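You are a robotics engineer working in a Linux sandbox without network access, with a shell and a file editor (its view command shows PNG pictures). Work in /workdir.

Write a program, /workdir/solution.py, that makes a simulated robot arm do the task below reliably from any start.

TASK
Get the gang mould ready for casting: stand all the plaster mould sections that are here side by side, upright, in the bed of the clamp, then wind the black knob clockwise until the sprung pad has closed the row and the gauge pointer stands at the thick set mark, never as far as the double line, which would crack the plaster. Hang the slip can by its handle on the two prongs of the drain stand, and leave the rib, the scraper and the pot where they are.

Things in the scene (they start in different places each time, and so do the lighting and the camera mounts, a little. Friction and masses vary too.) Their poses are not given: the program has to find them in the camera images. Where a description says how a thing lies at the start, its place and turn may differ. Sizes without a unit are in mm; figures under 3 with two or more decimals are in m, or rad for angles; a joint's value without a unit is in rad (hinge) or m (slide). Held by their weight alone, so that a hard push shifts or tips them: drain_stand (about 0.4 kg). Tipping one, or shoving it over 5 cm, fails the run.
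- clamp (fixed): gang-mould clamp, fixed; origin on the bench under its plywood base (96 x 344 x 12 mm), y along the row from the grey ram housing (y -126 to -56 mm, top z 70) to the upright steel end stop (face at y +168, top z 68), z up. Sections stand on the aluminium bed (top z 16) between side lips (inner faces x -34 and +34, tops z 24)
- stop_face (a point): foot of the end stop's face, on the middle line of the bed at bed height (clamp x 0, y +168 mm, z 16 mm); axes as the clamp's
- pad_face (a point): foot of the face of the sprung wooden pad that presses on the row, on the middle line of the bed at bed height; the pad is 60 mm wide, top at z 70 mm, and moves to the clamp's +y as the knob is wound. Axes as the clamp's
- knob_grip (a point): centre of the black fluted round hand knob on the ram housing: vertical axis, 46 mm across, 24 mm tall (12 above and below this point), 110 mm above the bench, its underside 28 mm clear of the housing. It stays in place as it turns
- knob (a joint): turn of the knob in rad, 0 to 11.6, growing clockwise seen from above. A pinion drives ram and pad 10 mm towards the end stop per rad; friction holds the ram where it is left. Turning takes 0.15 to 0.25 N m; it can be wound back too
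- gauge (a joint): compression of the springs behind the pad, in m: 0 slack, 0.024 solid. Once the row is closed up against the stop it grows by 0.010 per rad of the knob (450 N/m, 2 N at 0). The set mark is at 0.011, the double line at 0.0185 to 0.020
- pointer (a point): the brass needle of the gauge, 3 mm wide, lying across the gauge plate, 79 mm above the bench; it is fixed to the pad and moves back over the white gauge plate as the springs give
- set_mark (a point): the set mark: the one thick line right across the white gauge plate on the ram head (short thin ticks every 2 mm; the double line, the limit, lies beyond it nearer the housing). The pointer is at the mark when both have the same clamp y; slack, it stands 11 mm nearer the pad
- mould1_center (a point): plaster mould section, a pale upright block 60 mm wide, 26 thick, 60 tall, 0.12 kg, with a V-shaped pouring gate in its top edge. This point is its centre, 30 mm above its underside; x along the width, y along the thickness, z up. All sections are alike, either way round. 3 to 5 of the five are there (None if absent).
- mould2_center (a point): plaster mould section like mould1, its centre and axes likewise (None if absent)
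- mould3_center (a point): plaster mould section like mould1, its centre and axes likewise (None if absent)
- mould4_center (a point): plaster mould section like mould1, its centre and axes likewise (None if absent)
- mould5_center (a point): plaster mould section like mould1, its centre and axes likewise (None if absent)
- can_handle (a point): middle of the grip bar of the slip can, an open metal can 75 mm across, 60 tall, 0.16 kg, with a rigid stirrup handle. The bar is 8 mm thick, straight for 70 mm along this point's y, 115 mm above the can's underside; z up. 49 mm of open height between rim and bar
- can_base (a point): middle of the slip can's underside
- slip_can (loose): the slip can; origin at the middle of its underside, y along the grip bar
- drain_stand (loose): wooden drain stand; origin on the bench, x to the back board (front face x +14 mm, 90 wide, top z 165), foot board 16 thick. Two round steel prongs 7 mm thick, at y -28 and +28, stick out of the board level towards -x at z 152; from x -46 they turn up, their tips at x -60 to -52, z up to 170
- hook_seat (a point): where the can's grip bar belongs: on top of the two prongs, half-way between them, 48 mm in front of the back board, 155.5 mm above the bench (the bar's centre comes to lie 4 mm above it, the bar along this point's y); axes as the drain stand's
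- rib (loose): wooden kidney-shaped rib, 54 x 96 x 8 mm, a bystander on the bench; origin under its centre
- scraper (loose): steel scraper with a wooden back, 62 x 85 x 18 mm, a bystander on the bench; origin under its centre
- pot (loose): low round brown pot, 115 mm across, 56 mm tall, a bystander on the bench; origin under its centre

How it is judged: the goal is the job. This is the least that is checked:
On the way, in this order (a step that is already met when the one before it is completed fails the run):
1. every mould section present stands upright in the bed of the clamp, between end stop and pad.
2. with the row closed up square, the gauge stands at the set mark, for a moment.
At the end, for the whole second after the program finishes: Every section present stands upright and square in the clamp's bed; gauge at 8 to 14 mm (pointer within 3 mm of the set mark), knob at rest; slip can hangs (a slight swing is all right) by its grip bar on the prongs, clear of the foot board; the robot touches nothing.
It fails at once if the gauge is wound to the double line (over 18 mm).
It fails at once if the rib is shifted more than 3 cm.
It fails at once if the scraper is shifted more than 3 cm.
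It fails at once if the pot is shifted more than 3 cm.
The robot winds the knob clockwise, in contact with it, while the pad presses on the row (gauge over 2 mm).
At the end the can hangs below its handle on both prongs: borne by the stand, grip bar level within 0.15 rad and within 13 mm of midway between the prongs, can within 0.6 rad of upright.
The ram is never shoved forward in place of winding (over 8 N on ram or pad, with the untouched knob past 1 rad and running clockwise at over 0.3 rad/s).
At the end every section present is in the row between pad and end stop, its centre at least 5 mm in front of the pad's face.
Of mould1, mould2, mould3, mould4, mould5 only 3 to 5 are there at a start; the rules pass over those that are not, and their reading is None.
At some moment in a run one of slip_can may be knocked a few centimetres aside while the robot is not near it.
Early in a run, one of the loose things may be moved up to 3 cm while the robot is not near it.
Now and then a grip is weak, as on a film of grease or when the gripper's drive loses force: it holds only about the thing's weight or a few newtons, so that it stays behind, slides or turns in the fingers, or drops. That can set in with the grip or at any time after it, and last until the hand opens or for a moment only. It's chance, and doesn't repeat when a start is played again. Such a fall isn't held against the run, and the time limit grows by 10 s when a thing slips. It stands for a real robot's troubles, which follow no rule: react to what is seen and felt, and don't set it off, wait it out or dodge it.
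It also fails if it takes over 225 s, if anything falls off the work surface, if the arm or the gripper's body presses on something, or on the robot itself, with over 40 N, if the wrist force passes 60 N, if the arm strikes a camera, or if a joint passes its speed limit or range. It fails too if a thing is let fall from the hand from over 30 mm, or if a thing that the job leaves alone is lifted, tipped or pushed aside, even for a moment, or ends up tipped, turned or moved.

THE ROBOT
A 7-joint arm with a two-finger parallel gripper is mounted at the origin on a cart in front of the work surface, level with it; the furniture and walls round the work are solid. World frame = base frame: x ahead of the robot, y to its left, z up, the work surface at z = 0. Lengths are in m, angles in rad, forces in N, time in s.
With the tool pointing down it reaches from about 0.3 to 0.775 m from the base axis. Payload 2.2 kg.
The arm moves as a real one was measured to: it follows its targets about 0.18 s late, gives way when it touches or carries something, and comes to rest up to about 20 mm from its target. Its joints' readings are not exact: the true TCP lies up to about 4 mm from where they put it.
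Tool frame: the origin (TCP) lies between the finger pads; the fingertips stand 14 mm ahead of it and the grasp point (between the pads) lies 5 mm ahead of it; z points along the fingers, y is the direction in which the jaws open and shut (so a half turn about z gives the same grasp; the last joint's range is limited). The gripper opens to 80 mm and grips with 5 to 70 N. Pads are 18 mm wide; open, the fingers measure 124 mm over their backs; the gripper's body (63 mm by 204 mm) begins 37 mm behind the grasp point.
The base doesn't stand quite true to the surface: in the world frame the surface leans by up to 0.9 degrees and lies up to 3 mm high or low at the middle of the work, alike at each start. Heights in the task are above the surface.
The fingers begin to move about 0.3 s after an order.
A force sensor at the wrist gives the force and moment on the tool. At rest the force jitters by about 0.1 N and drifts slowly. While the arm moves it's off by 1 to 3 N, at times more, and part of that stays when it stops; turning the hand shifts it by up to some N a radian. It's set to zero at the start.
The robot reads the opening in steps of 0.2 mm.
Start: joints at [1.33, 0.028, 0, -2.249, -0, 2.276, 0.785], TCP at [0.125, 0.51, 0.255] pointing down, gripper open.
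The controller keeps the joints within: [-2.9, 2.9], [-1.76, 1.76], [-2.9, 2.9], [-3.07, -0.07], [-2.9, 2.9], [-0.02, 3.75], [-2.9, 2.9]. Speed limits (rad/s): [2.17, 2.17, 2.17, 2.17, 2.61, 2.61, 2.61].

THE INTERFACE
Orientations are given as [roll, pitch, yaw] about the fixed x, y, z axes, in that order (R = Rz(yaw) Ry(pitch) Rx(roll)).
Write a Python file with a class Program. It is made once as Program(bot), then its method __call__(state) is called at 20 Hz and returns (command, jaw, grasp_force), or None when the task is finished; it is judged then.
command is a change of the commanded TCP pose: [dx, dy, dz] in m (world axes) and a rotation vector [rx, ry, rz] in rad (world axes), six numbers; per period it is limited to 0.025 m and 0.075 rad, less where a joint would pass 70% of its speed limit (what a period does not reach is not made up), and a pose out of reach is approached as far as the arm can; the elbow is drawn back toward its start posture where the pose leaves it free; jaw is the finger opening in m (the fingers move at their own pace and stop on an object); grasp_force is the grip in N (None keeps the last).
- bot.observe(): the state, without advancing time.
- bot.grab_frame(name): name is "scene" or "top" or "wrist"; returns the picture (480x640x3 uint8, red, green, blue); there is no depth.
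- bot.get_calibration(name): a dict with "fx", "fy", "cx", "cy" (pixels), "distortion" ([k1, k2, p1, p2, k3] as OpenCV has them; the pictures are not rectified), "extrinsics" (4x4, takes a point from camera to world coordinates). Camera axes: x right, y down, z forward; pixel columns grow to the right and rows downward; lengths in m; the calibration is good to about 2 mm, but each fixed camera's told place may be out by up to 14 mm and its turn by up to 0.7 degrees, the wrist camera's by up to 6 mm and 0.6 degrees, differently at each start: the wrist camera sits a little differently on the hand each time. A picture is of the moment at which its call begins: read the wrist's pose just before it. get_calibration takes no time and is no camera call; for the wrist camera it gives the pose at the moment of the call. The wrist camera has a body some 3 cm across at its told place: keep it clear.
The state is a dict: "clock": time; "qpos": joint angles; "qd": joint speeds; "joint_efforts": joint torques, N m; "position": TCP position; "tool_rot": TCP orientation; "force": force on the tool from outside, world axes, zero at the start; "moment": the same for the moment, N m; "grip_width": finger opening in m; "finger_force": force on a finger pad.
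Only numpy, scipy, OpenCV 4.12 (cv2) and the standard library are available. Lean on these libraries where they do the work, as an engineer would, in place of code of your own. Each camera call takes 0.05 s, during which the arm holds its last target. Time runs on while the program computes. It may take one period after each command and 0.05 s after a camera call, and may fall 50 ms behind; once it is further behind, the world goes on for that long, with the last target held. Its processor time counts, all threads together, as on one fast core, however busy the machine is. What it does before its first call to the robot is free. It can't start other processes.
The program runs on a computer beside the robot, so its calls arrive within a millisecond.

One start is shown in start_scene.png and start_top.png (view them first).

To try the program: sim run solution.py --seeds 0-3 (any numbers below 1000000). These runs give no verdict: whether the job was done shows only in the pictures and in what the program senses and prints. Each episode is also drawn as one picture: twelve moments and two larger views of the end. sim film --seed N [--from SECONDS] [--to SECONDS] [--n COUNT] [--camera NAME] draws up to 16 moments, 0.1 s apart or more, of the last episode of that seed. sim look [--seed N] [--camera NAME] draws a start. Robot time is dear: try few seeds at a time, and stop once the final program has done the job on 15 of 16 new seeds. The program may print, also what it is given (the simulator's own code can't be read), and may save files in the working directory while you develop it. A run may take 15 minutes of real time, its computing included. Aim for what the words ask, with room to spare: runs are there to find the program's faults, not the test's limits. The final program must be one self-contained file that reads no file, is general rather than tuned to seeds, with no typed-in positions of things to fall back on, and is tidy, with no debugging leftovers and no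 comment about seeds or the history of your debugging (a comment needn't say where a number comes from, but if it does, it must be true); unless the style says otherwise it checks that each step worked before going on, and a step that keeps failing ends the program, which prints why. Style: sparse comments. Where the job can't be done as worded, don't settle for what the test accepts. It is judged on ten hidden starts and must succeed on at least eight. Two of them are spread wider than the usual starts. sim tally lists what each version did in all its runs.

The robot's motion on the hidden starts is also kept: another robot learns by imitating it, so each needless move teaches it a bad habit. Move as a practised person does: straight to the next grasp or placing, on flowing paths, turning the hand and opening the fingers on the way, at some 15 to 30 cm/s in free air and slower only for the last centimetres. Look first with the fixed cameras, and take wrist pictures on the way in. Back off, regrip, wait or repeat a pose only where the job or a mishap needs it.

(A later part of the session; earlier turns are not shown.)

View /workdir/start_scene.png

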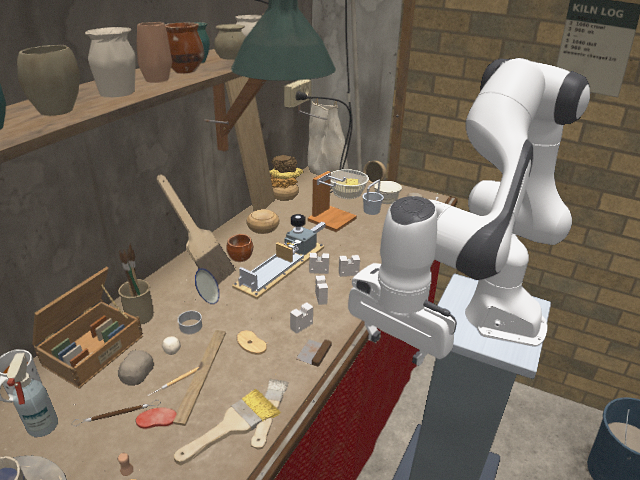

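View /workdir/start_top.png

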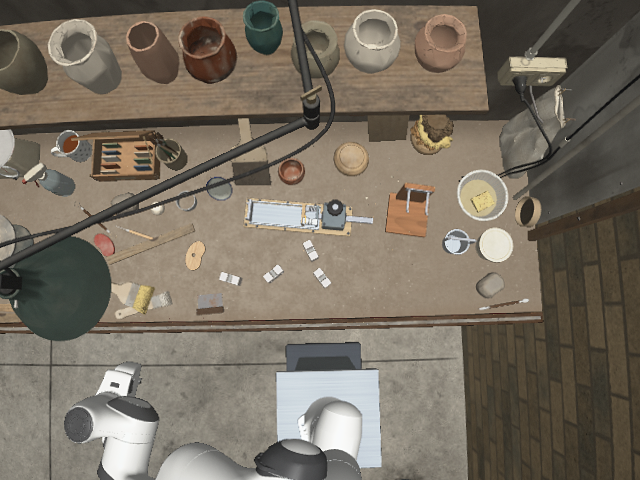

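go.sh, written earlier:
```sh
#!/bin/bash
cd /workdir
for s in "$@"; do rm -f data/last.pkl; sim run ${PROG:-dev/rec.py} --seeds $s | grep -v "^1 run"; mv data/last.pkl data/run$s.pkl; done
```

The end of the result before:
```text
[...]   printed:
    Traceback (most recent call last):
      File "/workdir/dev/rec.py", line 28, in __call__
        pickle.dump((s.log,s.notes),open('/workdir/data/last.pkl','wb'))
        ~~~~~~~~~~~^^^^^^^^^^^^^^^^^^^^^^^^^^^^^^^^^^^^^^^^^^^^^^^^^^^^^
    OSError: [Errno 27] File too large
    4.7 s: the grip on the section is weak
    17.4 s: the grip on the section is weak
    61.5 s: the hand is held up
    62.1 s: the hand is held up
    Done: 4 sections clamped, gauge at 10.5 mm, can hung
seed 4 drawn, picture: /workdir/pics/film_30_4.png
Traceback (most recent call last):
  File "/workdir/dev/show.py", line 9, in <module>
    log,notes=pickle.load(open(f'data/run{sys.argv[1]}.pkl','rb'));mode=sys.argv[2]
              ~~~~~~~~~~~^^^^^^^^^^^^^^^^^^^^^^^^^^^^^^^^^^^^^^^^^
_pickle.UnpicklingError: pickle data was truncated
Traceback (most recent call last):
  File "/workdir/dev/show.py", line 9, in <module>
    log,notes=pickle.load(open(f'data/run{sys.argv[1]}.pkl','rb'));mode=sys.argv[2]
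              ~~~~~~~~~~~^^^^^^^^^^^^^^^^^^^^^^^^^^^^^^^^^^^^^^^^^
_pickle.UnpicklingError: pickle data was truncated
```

```bash
cd /workdir && cat -n solution.py | sed -n 1,520p
```

```bash
cd /workdir && cat -n solution.py | sed -n 520,1100p
```

```bash
cd /workdir && cat dev/rec.py dev/go.sh dev/show.py; ls -la data pics | head -80; ulimit -a | head -20
```

```text
     1	"""Stand the mould sections in the clamp, wind it to the set mark and hang up the slip can."""
     2	from collections import namedtuple
     3	
     4	import cv2
     5	import numpy as np
     6	from scipy.ndimage import binary_opening, distance_transform_edt, maximum_filter
     7	from scipy.spatial.transform import Rotation
     8	
     9	cv2.setNumThreads(1)
    10	
    11	MM = .001
    12	PERIOD = .05
    13	QUARTER = np.pi / 2
    14	
    15	
    16	class Failed(Exception):
    17	    """The job cannot be finished."""
    18	
    19	
    20	class Mishap(Exception):
    21	    """A step went wrong and is worth another try."""
    22	
    23	
    24	# ---------------------------------------------------------------- geometry
    25	
    26	def rot(vector):
    27	    return cv2.Rodrigues(np.asarray(vector, float))[0]
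    28	
    29	
    30	def pose(position=(0, 0, 0), turn=(0, 0, 0)):
    31	    T = np.eye(4)
    32	    T[:3, :3], T[:3, 3] = rot(turn), position
    33	    return T
    34	
    35	
    36	def apply(T, points):
    37	    return np.asarray(points) @ T[:3, :3].T + T[:3, 3]
    38	
    39	
    40	def inverse(T):
    41	    return np.linalg.inv(T)
    42	
    43	
    44	def nudged(T, change):
    45	    out = T.copy()
    46	    out[:3, 3] += change[:3]
    47	    out[:3, :3] = rot(change[3:]) @ T[:3, :3]
    48	    return out
    49	
    50	
    51	def twist(a, b):
    52	    return np.r_[b[:3, 3] - a[:3, 3], Rotation.from_matrix(b[:3, :3] @ a[:3, :3].T).as_rotvec()]
    53	
    54	
    55	def heading(T):
    56	    return np.arctan2(T[1, 0], T[0, 0])
    57	
    58	
    59	def wrap(angle, period=2 * np.pi):
    60	    return (angle + period / 2) % period - period / 2
    61	
    62	
    63	def mm(*values):
    64	    return np.array(values, float) * MM
    65	
    66	
    67	def hand(v):
    68	    """Tool pose of [x, y, z, yaw, pitch, roll]; with no pitch and roll the fingers point down."""
    69	    T = pose(v[:3])
    70	    T[:3, :3] = rot([0, 0, v[3]]) @ rot([0, v[4], 0]) @ rot([np.pi + v[5], 0, 0])
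    71	    return T
    72	
    73	
    74	def yaw_range(position):
    75	    bearing = np.arctan2(position[1], position[0])
    76	    return bearing - 1.9, bearing + 3.5
    77	
    78	
    79	def vector(T):
    80	    """The inverse of hand(), with the yaw taken within the last joint's range."""
    81	    roll, pitch, yaw = Rotation.from_matrix(T[:3, :3]).as_euler('xyz')
    82	    middle = np.mean(yaw_range(T[:3, 3]))
    83	    return np.r_[T[:3, 3], middle + wrap(yaw - middle), pitch, wrap(roll - np.pi)]
    84	
    85	
    86	def lift(height):
    87	    return np.array([0, 0, height, 0, 0, 0.])
    88	
    89	
    90	# ---------------------------------------------------------------- outlines (given in mm)
    91	
    92	def line(a, b, step=4, radius=0):
    93	    a, b = np.array(a, float), np.array(b, float)
    94	    length = np.linalg.norm(b - a)
    95	    n = max(2, round(length / step))
    96	    points = a + np.outer((np.arange(n) + .5) / n, b - a)
    97	    return np.c_[points * MM, np.tile((b - a) / length, (n, 1)), np.full(n, radius * MM)]
    98	
    99	
   100	def rod(a, b, radius, step=4):
   101	    return np.r_[line(a, b, step, radius), line(b, a, step, radius)]
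   102	
   103	
   104	def polygon(corners, z, step):
   105	    ends = [(x, y, z) for x, y in corners]
   106	    return np.vstack([line(a, b, step) for a, b in zip(ends, ends[1:] + ends[:1])])
   107	
   108	
   109	def rectangle(x0, x1, y0, y1, z, step):
   110	    return polygon([(x0, y0), (x1, y0), (x1, y1), (x0, y1)], z, step)
   111	
   112	
   113	def ring(centre, radius, n):
   114	    a = np.arange(n) * 2 * np.pi / n
   115	    c, s, o = np.cos(a), np.sin(a), np.zeros(n)
   116	    return np.c_[(centre + radius * np.c_[c, s, o]) * MM, -s, c, o, o]
   117	
   118	
   119	def dark(edges):
   120	    return edges * [1, 1, 1, -1, -1, -1, 1]
   121	
   122	
   123	class Outline:
   124	    """Edge samples of a thing. In the mix `tint` of log colours, each edge is brighter on its left."""
   125	
   126	    def __init__(self, tint, *edges):
   127	        edges = np.vstack(edges)
   128	        self.tint, self.points, self.along, self.radius = tint, edges[:, :3], edges[:, 3:6], edges[:, 6]
   129	        self.extent = np.linalg.norm(self.points[:, :2], axis=1).max()
   130	
   131	
   132	RED, PALE, STEEL, LIGHT = (1, 0, 0), (0, 0, 1), (-1, 0, 1.3), (1 / 3, 1 / 3, 1 / 3)
   133	SIDES = (-1, 1)
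   134	KNOB = (17.6, -91, 123.3)
   135	SCREWS = [(40, 186, 13.5, 4.3), (43, 150, 13.5, 3.7), (43, 60, 13.5, 3.7), (43, -30, 13.5, 3.7),
   136	          (40, -142, 13.5, 4.3), (27.3, -63, 72, 4.6), (27.3, -119, 72, 4.6)]
   137	CLAMP = Outline(RED, rectangle(-47.4, 47.4, -149.3, 193.6, 10.4, 10), ring(KNOB, 9, 16),
   138	                *[dark(ring((s * x, y, z), r, 10)) for s in SIDES for x, y, z, r in SCREWS])
   139	SECTION = Outline(PALE, rectangle(-29.3, -8.7, -12.3, 12.3, 59.5, 3), rectangle(8.7, 29.3, -12.3, 12.3, 59.5, 3))
   140	SECTION_FACE = Outline(PALE, polygon([(-29.3, -29.3), (29.3, -29.3), (29.3, 29.3), (8, 29.3), (0, 17), (-8, 29.3),
   141	                                      (-29.3, 29.3)], 25.5, 3))
   142	SECTION_SIDE = Outline(PALE, rectangle(-29.3, 29.3, -12.3, 12.3, 59.5, 3))
   143	CAN = Outline(STEEL, ring((0, 0, 60), 37.5, 48), rod((0, -34, 115), (0, 34, 115), 4),
   144	              *[rod((0, s * 38.5, 107), (0, s * 38.5, 75), 3.8) for s in SIDES])
   145	STAND = Outline(STEEL, dark(rectangle(-89, 36, -62, 62, 15, 10)),
   146	                dark(line((14, -45, 164), (29, -45, 164))), dark(line((29, 45, 164), (14, 45, 164))),
   147	                dark(line((29.5, -43, 164), (29.5, 43, 164), 8)), dark(line((14, 36, 162), (14, -36, 162), 8)),
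   148	                *[rod((8, s * 28, 152), (-45, s * 28, 152), 3.5) for s in SIDES],
   149	                *[ring((-56, s * 28, 166), 4, 8) for s in SIDES])
   150	
   151	
   152	def finger_pads():
   153	    edges = []
   154	    for s in SIDES:
   155	        inner, middle, outer = 39.1 * s, 47.4 * s, 48.3 * s
   156	        front, rear, top, tip = 9.9, -7.5, -5.7, 8.1
   157	        ends = [((front, inner, tip), (front, outer, tip)), ((front, outer, tip), (front, outer, top)),
   158	                ((front, outer, top), (front, inner, top)), ((front, middle, top), (rear, middle, top)),
   159	                ((front, inner, top), (4, inner, top)), ((rear, middle, top), (rear, inner, top))]
   160	        for a, b in np.array(ends):
   161	            edge = line(a + .15 * (b - a), b - .15 * (b - a), 1)
   162	            edges.append(edge if s > 0 else dark(edge))
   163	    return Outline(LIGHT, *edges)
   164	
   165	
   166	# ---------------------------------------------------------------- solids, for keeping clear
   167	
   168	def box(x0, x1, y0, y1, z0, z1):
   169	    return np.array([mm(x0, y0, z0), mm(x1, y1, z1)])
   170	
   171	
   172	def corners(solid):
   173	    return np.stack(np.meshgrid(*solid.T), -1).reshape(-1, 3)
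   174	
   175	
   176	def roof(x0, x1, y0, y1, z):
   177	    axes = [np.linspace(a, b, int((b - a) / 11) + 2) for a, b in ((x0, x1), (y0, y1))]
   178	    return np.stack(np.meshgrid(*axes, [z]), -1).reshape(-1, 3) * MM
   179	
   180	
   181	def fingers(opening):
   182	    h = opening / 2 / MM
   183	    return [box(-10.5, 10.5, *sorted((s * (h + a), s * (h + b))), z0, z1)
   184	            for s in SIDES for a, b, z0, z1 in ((0, 13, -8, 14), (6, 22, -32, -8))]
   185	
   186	
   187	HAND = [box(-32, 32, -102, 102, -108, -32), box(30, 88, 4, 43, -98, -60), box(-48, 48, -48, 48, -160, -108),
   188	        box(-90, 90, -90, 90, -280, -160)]
   189	CLAMP_ROOF = np.r_[roof(-48, 48, -150, 194, 24), roof(-32, 32, 168, 180, 68), roof(-36, 36, -126, -56, 74),
   190	                   roof(-32, 30, -56, 0, 83), roof(-30, 30, 2, 12, 70), roof(-8, 8, -230, -126, 55),
   191	                   ring((*KNOB[:2], 124), 24, 14)[:, :3], mm(*KNOB)[None]]
   192	STAND_ROOF = np.r_[roof(14, 30, -45, 45, 165), roof(-60, 14, -31, -25, 170), roof(-60, 14, 25, 31, 170),
   193	                   roof(-89, 36, -62, 62, 16)]
   194	CAN_ROOF = np.r_[ring((0, 0, 62), 38, 20)[:, :3], roof(-4, 4, -42, 42, 119)]
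   195	
   196	
   197	def shortfall(T, solids, points, margin):
   198	    """How far the hand at T must rise for its solids, widened by `margin`, to pass over the points."""
   199	    near = points[np.linalg.norm(points[:, :2] - T[:2, 3], axis=1) < .15 + .3 * np.hypot(*T[2, :2])]
   200	    local = (near - T[:3, 3]) @ T[:3, :3]
   201	    up = np.where(abs(T[2, :3]) < 1e-6, 1e-6, T[2, :3])
   202	    solids = np.array(solids) + np.array([-1, 1])[:, None] * margin * np.sqrt(np.maximum(1 - up ** 2, 0))
   203	    a, b = ((local[:, None] - solids[:, i]) / up for i in (0, 1))
   204	    enter, leave = np.minimum(a, b).max(2), np.maximum(a, b).min(2)
   205	    return leave[enter < leave].max(initial=-1)
   206	
   207	
   208	def lowest(T, solids):
   209	    return min(apply(T, corners(solid))[:, 2].min() for solid in solids)
   210	
   211	
   212	# ---------------------------------------------------------------- vision
   213	
   214	LOG = np.log(np.arange(256, dtype=np.float32) + 20)
   215	
   216	
   217	class View:
   218	    def __init__(self, calibration, camera):
   219	        c = calibration
   220	        self.K = np.array([[c['fx'], 0, c['cx']], [0, c['fy'], c['cy']], [0, 0, 1]])
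   221	        self.distortion = np.array(c['distortion'])
   222	        self.open = np.pad(np.ones((472, 632), np.uint8), 4)
   223	        self.logs = None
   224	        self.place(camera)
   225	
   226	    def place(self, camera):
   227	        self.eye = camera[:3, 3]
   228	        self.P = self.K @ inverse(camera)[:3]
   229	
   230	    def develop(self, image):
   231	        self.logs = cv2.LUT(cv2.undistort(image, self.K, self.distortion), LOG)
   232	        return self
   233	
   234	    def project(self, points):
   235	        q = apply(self.P, points)
   236	        return q[..., :2] / np.maximum(q[..., 2:], .01)
   237	
   238	    def cover(self, T, solids):
   239	        for solid in solids:
   240	            cv2.fillConvexPoly(self.open, cv2.convexHull(np.int32(self.project(apply(T, corners(solid))))), 0)
   241	
   242	    def sees(self, points):
   243	        return cv2.remap(self.open, np.float32(self.project(points))[None], None, cv2.INTER_NEAREST)[0] > 0
   244	
   245	    def shade(self, tint, blur=.7):
   246	        return cv2.GaussianBlur(cv2.transform(self.logs, np.float32([tint])), (0, 0), blur)
   247	
   248	    def edges(self, outline, T):
   249	        """The outline's points in the world and in the picture, and the directions to their bright sides."""
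   250	        points, along = apply(T, outline.points), outline.along @ T[:3, :3].T
   251	        across = np.cross(along, points - self.eye)
   252	        points = points - outline.radius[:, None] * across / np.linalg.norm(across, axis=1, keepdims=True)
   253	        uv = self.project(points)
   254	        t = self.project(points + MM * along) - uv
   255	        return points, uv, np.c_[t[:, 1], -t[:, 0]] / (np.linalg.norm(t, axis=1, keepdims=True) + 1e-9)
   256	
   257	    def plan(self, tint, T, x, y, step):
   258	        """The picture laid onto the xy plane of T, with x along the columns and y down the rows."""
   259	        H = self.P @ T @ [[step, 0, x[0]], [0, step, y[0]], [0, 0, 0], [0, 0, 1]]
   260	        size = round((x[1] - x[0]) / step), round((y[1] - y[0]) / step)
   261	        return cv2.warpPerspective(self.shade(tint, .3), H, size, flags=cv2.WARP_INVERSE_MAP | cv2.INTER_LINEAR,
   262	                                   borderMode=cv2.BORDER_REPLICATE)
   263	
   264	
   265	def sweep(view, outline, T, span, turn, step):
   266	    """Best match of the outline over a grid of level shifts and turns about T, as (score, pose)."""
   267	    distance = np.linalg.norm(apply(T, outline.points.mean(0)) - view.eye)
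   268	    blur = max(.7, .45 * step * view.K[0, 0] / distance)
   269	    shade = view.shade(outline.tint, blur) * (blur * 2.5 / 8)
   270	    slope = cv2.merge([cv2.Sobel(shade, -1, 1, 0) * view.open, cv2.Sobel(shade, -1, 0, 1) * view.open])
   271	
   272	    def steps(limit, size):
   273	        return np.arange(-round(limit / size), round(limit / size) + 1) * size
   274	
   275	    shifts = np.stack(np.meshgrid(steps(span, step), steps(span, step), [0]), -1).reshape(-1, 3)
   276	    moved = np.float32(shifts @ view.P[:, :3].T)
   277	    best = (-1, T)
   278	    for angle in steps(turn, 1.3 * step / outline.extent):
   279	        turned = nudged(T, [0, 0, 0, 0, 0, angle])
   280	        points, _, normal = view.edges(outline, turned)
   281	        q, normal = np.float32(apply(view.P, points)), np.float32(normal)
   282	        u, v, w = (moved[:, i, None] + q[:, i] for i in range(3))
   283	        g = cv2.remap(slope, u / w, v / w, cv2.INTER_LINEAR)
   284	        score = np.clip((g[..., 0] * normal[:, 0] + g[..., 1] * normal[:, 1]) / .2, -.5, 1).mean(1)
   285	        if score.max() > best[0]:
   286	            best = (score.max(), nudged(turned, np.r_[shifts[score.argmax()], 0, 0, 0]))
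   287	    return best
   288	
   289	
   290	def edge_offsets(shade, uv, normal, reach):
   291	    s = np.arange(-reach - 1, reach + 1.1, .5)
   292	    profile = cv2.remap(shade, np.float32(uv[:, None] + normal[:, None] * s[:, None]), None, cv2.INTER_LINEAR)
   293	    rise, s = profile[:, 2:] - profile[:, :-2], s[1:-1]
   294	    k = (rise * (1 - .5 * (s / s[-1]) ** 2))[:, 1:-1].argmax(1) + 1
   295	    a, b, c = (rise[np.arange(len(k)), k + i] for i in (-1, 0, 1))
   296	    return s[k] + .5 * np.clip(.5 * (a - c) / np.minimum(a - 2 * b + c, -1e-6), -1, 1), b > .025
   297	
   298	
   299	def refine(view, outline, T, sigma, reaches=(6, 4, 2)):
   300	    """Robust fit of the outline to the picture's edges; returns the pose and the share of edges that fit."""
   301	    prior, shade = T, view.shade(outline.tint)
   302	    for reach in reaches:
   303	        points, uv, normal = view.edges(outline, T)
   304	        offset, strong = edge_offsets(shade, uv, normal, reach)
   305	        seen = view.sees(points)
   306	        use = strong & seen
   307	        push = (normal @ view.P[:2, :3] - np.outer((normal * uv).sum(1), view.P[2, :3])) / apply(view.P, points)[:, 2:]
   308	        A = np.r_[np.c_[push, np.cross(points - T[:3, 3], push)][use] * sigma, 2 * np.eye(6)]
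   309	        b = np.r_[offset[use], 2 * twist(T, prior) / sigma]
   310	        weight = np.ones(len(b))
   311	        for _ in range(6):
   312	            x = np.linalg.lstsq(A * weight[:, None], b * weight, rcond=None)[0]
   313	            miss = (A @ x - b)[:-6]
   314	            weight[:-6] = 1 / np.hypot(1, miss / (.25 * reach))
   315	        T = nudged(T, x * sigma)
   316	    return T, (abs(miss) < 1.3).sum() / max(seen.sum(), 1)
   317	
   318	
   319	def calibrate_mount(view, told):
   320	    """The wrist camera's pose on the hand, from the open fingers in a view taken in tool axes."""
   321	    pads = finger_pads()
   322	    _, T = max((sweep(view, pads, pose((0, 0, z * MM)), 9 * MM, 0, .7 * MM) for z in range(-8, 9)),
   323	               key=lambda match: match[0])
   324	    T, quality = refine(view, pads, T, np.r_[mm(3, 3, 3), .003, .003, .008])
   325	    if quality < .4:
   326	        raise Failed('the wrist camera does not show the fingers')
   327	    return inverse(T) @ told
   328	
   329	
   330	BENCH = (.24, .84), (-.66, .66)
   331	
   332	
   333	def spots(view, tint, height, shape, size, count, angles=(0,), area=BENCH, step=3 * MM):
   334	    """Poses where the plan view at `height` looks most like shape(x, y), best first."""
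   335	    plan = view.plan(tint, pose((0, 0, height)), *area, step)
   336	    half = round(size * MM / step)
   337	    y, x = np.mgrid[-half:half + 1, -half:half + 1] * step / MM
   338	    scores = np.array([cv2.matchTemplate(plan, np.float32(shape(x * c + y * s, y * c - x * s)), cv2.TM_CCOEFF_NORMED)
   339	                       for c, s in zip(np.cos(angles), np.sin(angles))])
   340	    best = scores.max(0)
   341	    peaks = sorted(np.argwhere(best == maximum_filter(best, half)), key=lambda p: -best[tuple(p)])[:count]
   342	    return [pose((area[0][0] + (i + half) * step, area[1][0] + (j + half) * step, 0),
   343	                 (0, 0, angles[scores[:, j, i].argmax()])) for j, i in peaks]
   344	
   345	
   346	def score(view, outline, T):
   347	    return sweep(view, outline, T, 0, 0, MM)[0]
   348	
   349	
   350	Kind = namedtuple('Kind', 'name outline solid roof shape', defaults=[None])
   351	CLAMP_KIND = Kind('clamp', CLAMP, box(-48, 48, -230, 194, 0, 80), CLAMP_ROOF)
   352	STAND_KIND = Kind('drain stand', STAND, box(-89, 36, -62, 62, 0, 170), STAND_ROOF)
   353	CAN_KIND = Kind('slip can', CAN, box(-38, 38, -42, 42, 0, 119), CAN_ROOF)
   354	UPRIGHT = Kind('section', SECTION, box(-30, 30, -13, 13, 0, 60), roof(-30, 30, -13, 13, 60),
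   355	               lambda x, y: (abs(x) < 30) * (abs(y) < 13) * np.where(abs(x) > 9, 1, .3))
   356	ON_SIDE = UPRIGHT._replace(outline=SECTION_SIDE, shape=lambda x, y: (abs(x) < 30) * (abs(y) < 13))
   357	FLAT = Kind('section', SECTION_FACE, box(-30, 30, -30, 30, 0, 26), roof(-30, 30, -30, 30, 26),
   358	            lambda x, y: (abs(x) < 30) * (abs(y) < 30))
   359	
   360	# How far a fit may stray from its first guess, in x, y, z and about those axes.
   361	ON_BENCH = np.r_[mm(10, 10, .01), 1e-5, 1e-5, .1]
   362	STANDING = np.r_[mm(10, 10, 5), .003, .003, .1]
   363	FIXED = np.r_[mm(10, 10, 5), .005, .005, .03]
   364	LEANING = np.r_[mm(10, 10, 10), .15, .15, .15]
   365	
   366	
   367	def survey(view):
   368	    """First poses of the clamp, the stand, the can and the sections, from the top camera."""
   369	    def best(kind, seeds, pivot, span, turn, step):
   370	        o = kind.outline
   371	        centred = Outline(o.tint, np.c_[o.points - pivot, o.along, o.radius])
   372	        _, T = max((sweep(view, centred, T, span, turn, step) for T in seeds), key=lambda match: match[0])
   373	        _, T = sweep(view, centred, T, step, .05, step / 2)
   374	        T, quality = refine(view, o, T @ pose(-pivot), ON_BENCH, (2, 1))
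   375	        if quality < .3:
   376	            raise Failed(f'the {kind.name} is not to be seen')
   377	        return T
   378	
   379	    knobs = spots(view, RED, .122, lambda x, y: abs(np.hypot(x, y) - 16) > 7, 30, 3)
   380	    clamp = best(CLAMP_KIND, knobs, mm(*KNOB[:2], 0), 4 * MM, np.pi, 4 * MM)
   381	    boards = spots(view, (1, -1, 0), .016, lambda x, y: np.hypot(x, y) < 68, 84, 3, step=6 * MM)
   382	    stand = best(STAND_KIND, boards, mm(-26, 0, 0), 25 * MM, np.pi, 5 * MM)
   383	    rims = spots(view, STEEL, .06, lambda x, y: np.hypot(x, y) < 39, 54, 4)
   384	    can = best(CAN_KIND, rims, mm(0, 0, 0), 9 * MM, QUARTER, 3 * MM)
   385	    blocks = spots(view, PALE, .06, UPRIGHT.shape, 42, 10, np.arange(15) * np.pi / 15)
   386	    blocks = [refine(view, SECTION, T, ON_BENCH, (2, 1))[0] for T in blocks]
   387	    sections = [T for T in blocks if score(view, SECTION, T) > .7]
   388	    if not 3 <= len(sections) <= 5:
   389	        raise Failed(f'{len(sections)} mould sections seen instead of 3 to 5')
   390	    return clamp, stand, can, sections
   391	
   392	
   393	def map_bench(view, things):
   394	    """Points on the bystanders, taken to be as tall as the pot, and points with bare bench all round."""
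   395	    step = 5 * MM
   396	    colours = np.dstack([view.plan(tint, pose(), *BENCH, step) for tint in np.eye(3)])
   397	    bare = colours - np.median(colours, axis=(0, 1))
   398	    bare = (abs(bare.mean(2)) < .2) & (abs(bare[..., 0] - bare[..., 2]) < .1)
   399	    y, x = np.indices(bare.shape) * step
   400	    points = np.dstack([x + BENCH[0][0], y + BENCH[1][0], 0 * x])
   401	    for thing in things:
   402	        view.cover(thing.T, [thing.kind.solid + mm(-12, 12)[:, None]])
   403	    bare |= ~view.sees(points.reshape(-1, 3)).reshape(bare.shape)
   404	    clutter = binary_opening(~bare, np.ones((4, 4)))
   405	    roomy = distance_transform_edt(np.pad(~binary_opening(~bare, np.ones((1, 2))), 1))[1:-1, 1:-1] * step > .06
   406	    return points[::2, ::2][clutter[::2, ::2]] + mm(0, 0, 56), points[::6, ::6][roomy[::6, ::6]]
   407	
   408	
   409	def find_section(view, near, others):
   410	    """Kind and pose of the best match of a section, lying any way, that is not one of the others."""
   411	    area = [(c - .16, c + .16) for c in near[:2]]
   412	    matches = []
   413	    for kind in (UPRIGHT, FLAT, ON_SIDE):
   414	        height = kind.solid[1, 2]
   415	        for level in near[2] + mm(0, 16):
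   416	            for seed in spots(view, PALE, level + height, kind.shape, 44, 4, np.arange(12) * np.pi / 12, area):
   417	                seed[2, 3] = level
   418	                if any(np.linalg.norm(apply(seed, (0, 0, height)) - top) < .022 for top in others):
   419	                    continue
   420	                for turn in np.arange(4 if kind is FLAT else 1) * QUARTER:
   421	                    _, T = sweep(view, kind.outline, seed @ pose(turn=(0, 0, turn)), 4 * MM, .14, 2 * MM)
   422	                    T, quality = refine(view, kind.outline, T, LEANING, (8, 5, 3, 2))
   423	                    matches.append((quality * score(view, kind.outline, T), kind, T))
   424	    return max(matches, key=lambda match: match[0], default=(0, None, None))
   425	
   426	
   427	PLATE_Z, NEEDLE_Z = 76.5 * MM, 79 * MM
   428	SET = 11 * MM
   429	NEEDLE_TO_PAD = 14 * MM
   430	
   431	
   432	def read_gauge(view, clamp):
   433	    """Clamp y of the set mark and the compression of the springs, or None if the gauge is out of sight."""
   434	    step, x, y = .25 * MM, mm(-23, -16), mm(-50, 130)
   435	    brass = view.plan((0, 1, -1), clamp @ pose((0, 0, NEEDLE_Z)), x, y, step).mean(1)
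   436	    rows = np.arange(len(brass))
   437	    weight = np.maximum(brass - .7 * brass.max(), 0) * (abs(rows - brass.argmax()) < 12)
   438	    if brass.max() < .55:
   439	        return None
   440	    needle = y[0] + step * np.average(rows, weights=weight)
   441	    s = np.arange(-25.5, 20.6, step / MM)
   442	    printed = (s < -24.2) | (s > 19.2) | (abs(s) < .9) | (abs(s + 7.5) < .25) | (abs(s + 9) < .25)
   443	    plate = view.plan(RED, clamp @ pose((0, 0, PLATE_Z)), x, y, step).mean(1)
   444	    match = cv2.matchTemplate(plate[:, None], cv2.GaussianBlur(np.float32(~printed)[:, None], (0, 0), 2),
   445	                              cv2.TM_CCOEFF_NORMED)[:, 0]
   446	    marks = y[0] + step * np.arange(len(match)) - s[0] * MM
   447	    match[abs(marks - needle) > 14 * MM] = 0
   448	    mark = marks[match.argmax()]
   449	    ends = apply(clamp, [(-20 * MM, mark + d, PLATE_Z) for d in mm(-26, -10, 5, 21)])
   450	    if match.max() < .6 or not view.sees(ends).all():
   451	        return None
   452	    return mark, SET - (needle - mark)
   453	
   454	
   455	# ---------------------------------------------------------------- the arm
   456	
   457	LINKS = [(0, .333, 0), (0, 0, -1), (0, .316, 1), (.0825, 0, 1), (-.0825, .384, -1), (0, 0, 1), (.088, 0, 1)]
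   458	FLANGE = pose((0, 0, .2056), (0, 0, -np.pi / 4))
   459	JOINT_RANGE = np.array([(-2.9, 2.9), (-1.76, 1.76), (-2.9, 2.9), (-3.07, -.07), (-2.9, 2.9), (-.02, 3.75), (-2.9, 2.9)])
   460	READING_ERROR = np.array([0, 0, 0, 0, .025, -.004, -.045])
   461	FRICTION = np.array([.66, 1, .75, .8, .95, .7, .55])
   462	STIFFNESS = np.diag([59., 42, 95, 21, 47, 43, 14]), np.diag([340., 340, 340, 18, 18, 18])
   463	DAMPING = np.diag([5, 7.3, 10.9, 4.8, 3.2, 4.2, 1.6]), np.diag([30, 30, 30, 2.3, 2.3, 2.3])
   464	LAG = .227
   465	TURN_RATE = 1.3
   466	SHORTEST_RAMP = .3
   467	
   468	
   469	def kinematics(q):
   470	    T, frames = np.eye(4), []
   471	    for (a, d, k), angle in zip(LINKS, q):
   472	        c, s, j = np.cos(angle), np.sin(angle), 1 - abs(k)
   473	        T = T @ [[c, -s, 0, a], [s * j, c * j, -k, -k * d], [s * k, c * k, j, j * d], [0, 0, 0, 1]]
   474	        frames.append(T)
   475	    T, frames = T @ FLANGE, np.array(frames)
   476	    axes = frames[:, :3, 2]
   477	    return T, np.r_[np.cross(axes, T[:3, 3] - frames[:, :3, 3]).T, axes.T]
   478	
   479	
   480	def reachable(T):
   481	    bearing = np.arctan2(T[1, 3], T[0, 3])
   482	    q = np.array([bearing, .3, 0, -2.2, 0, 2.5, bearing + np.pi / 4 - vector(T)[3]])
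   483	    for _ in range(8):
   484	        at, J = kinematics(q)
   485	        miss = twist(at, T)
   486	        q += np.clip(np.linalg.pinv(J * [1, 1, 0, 1, 1, 1, 1]) @ miss, -.5, .5)
   487	    return np.linalg.norm(miss) < .005 and (q > JOINT_RANGE[:, 0] + .15).all() and (q < JOINT_RANGE[:, 1] - .15).all()
   488	
   489	
   490	class Glide:
   491	    """One smooth stroke of the hand, bowed aside if need be; overlapping strokes add up to a flowing path."""
   492	
   493	    def __init__(self, change, speed, start=0., bow=0.):
   494	        self.change, self.bow, self.start = np.array(change, float), bow, start
   495	        length = np.hypot(np.linalg.norm(self.change[:3]), 3 * np.linalg.norm(bow))
   496	        cruise = max(length / speed, np.linalg.norm(self.change[3:]) / TURN_RATE)
   497	        self.ramp = np.clip(cruise, SHORTEST_RAMP, .5)
   498	        self.time = max(cruise, self.ramp) + self.ramp
   499	
   500	    @property
   501	    def end(self):
   502	        return self.start + self.time
   503	
   504	    def share(self, t):
   505	        def run_up(s):
   506	            s = np.maximum(s, 0)
   507	            r = np.minimum(s, self.ramp)
   508	            return s - r / 2 - self.ramp / (2 * np.pi) * np.sin(np.pi * r / self.ramp)
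   509	
   510	        t = np.minimum(t - self.start, self.time)
   511	        return (run_up(t) - run_up(t - self.time + self.ramp)) / (self.time - self.ramp)
   512	
   513	    def offset(self, share):
   514	        return self.change * share + self.bow * 4 * share * (1 - share)
   515	
   516	    def at(self, t):
   517	        return self.offset(self.share(t))
   518	
   519	
   520	class Arm:
```

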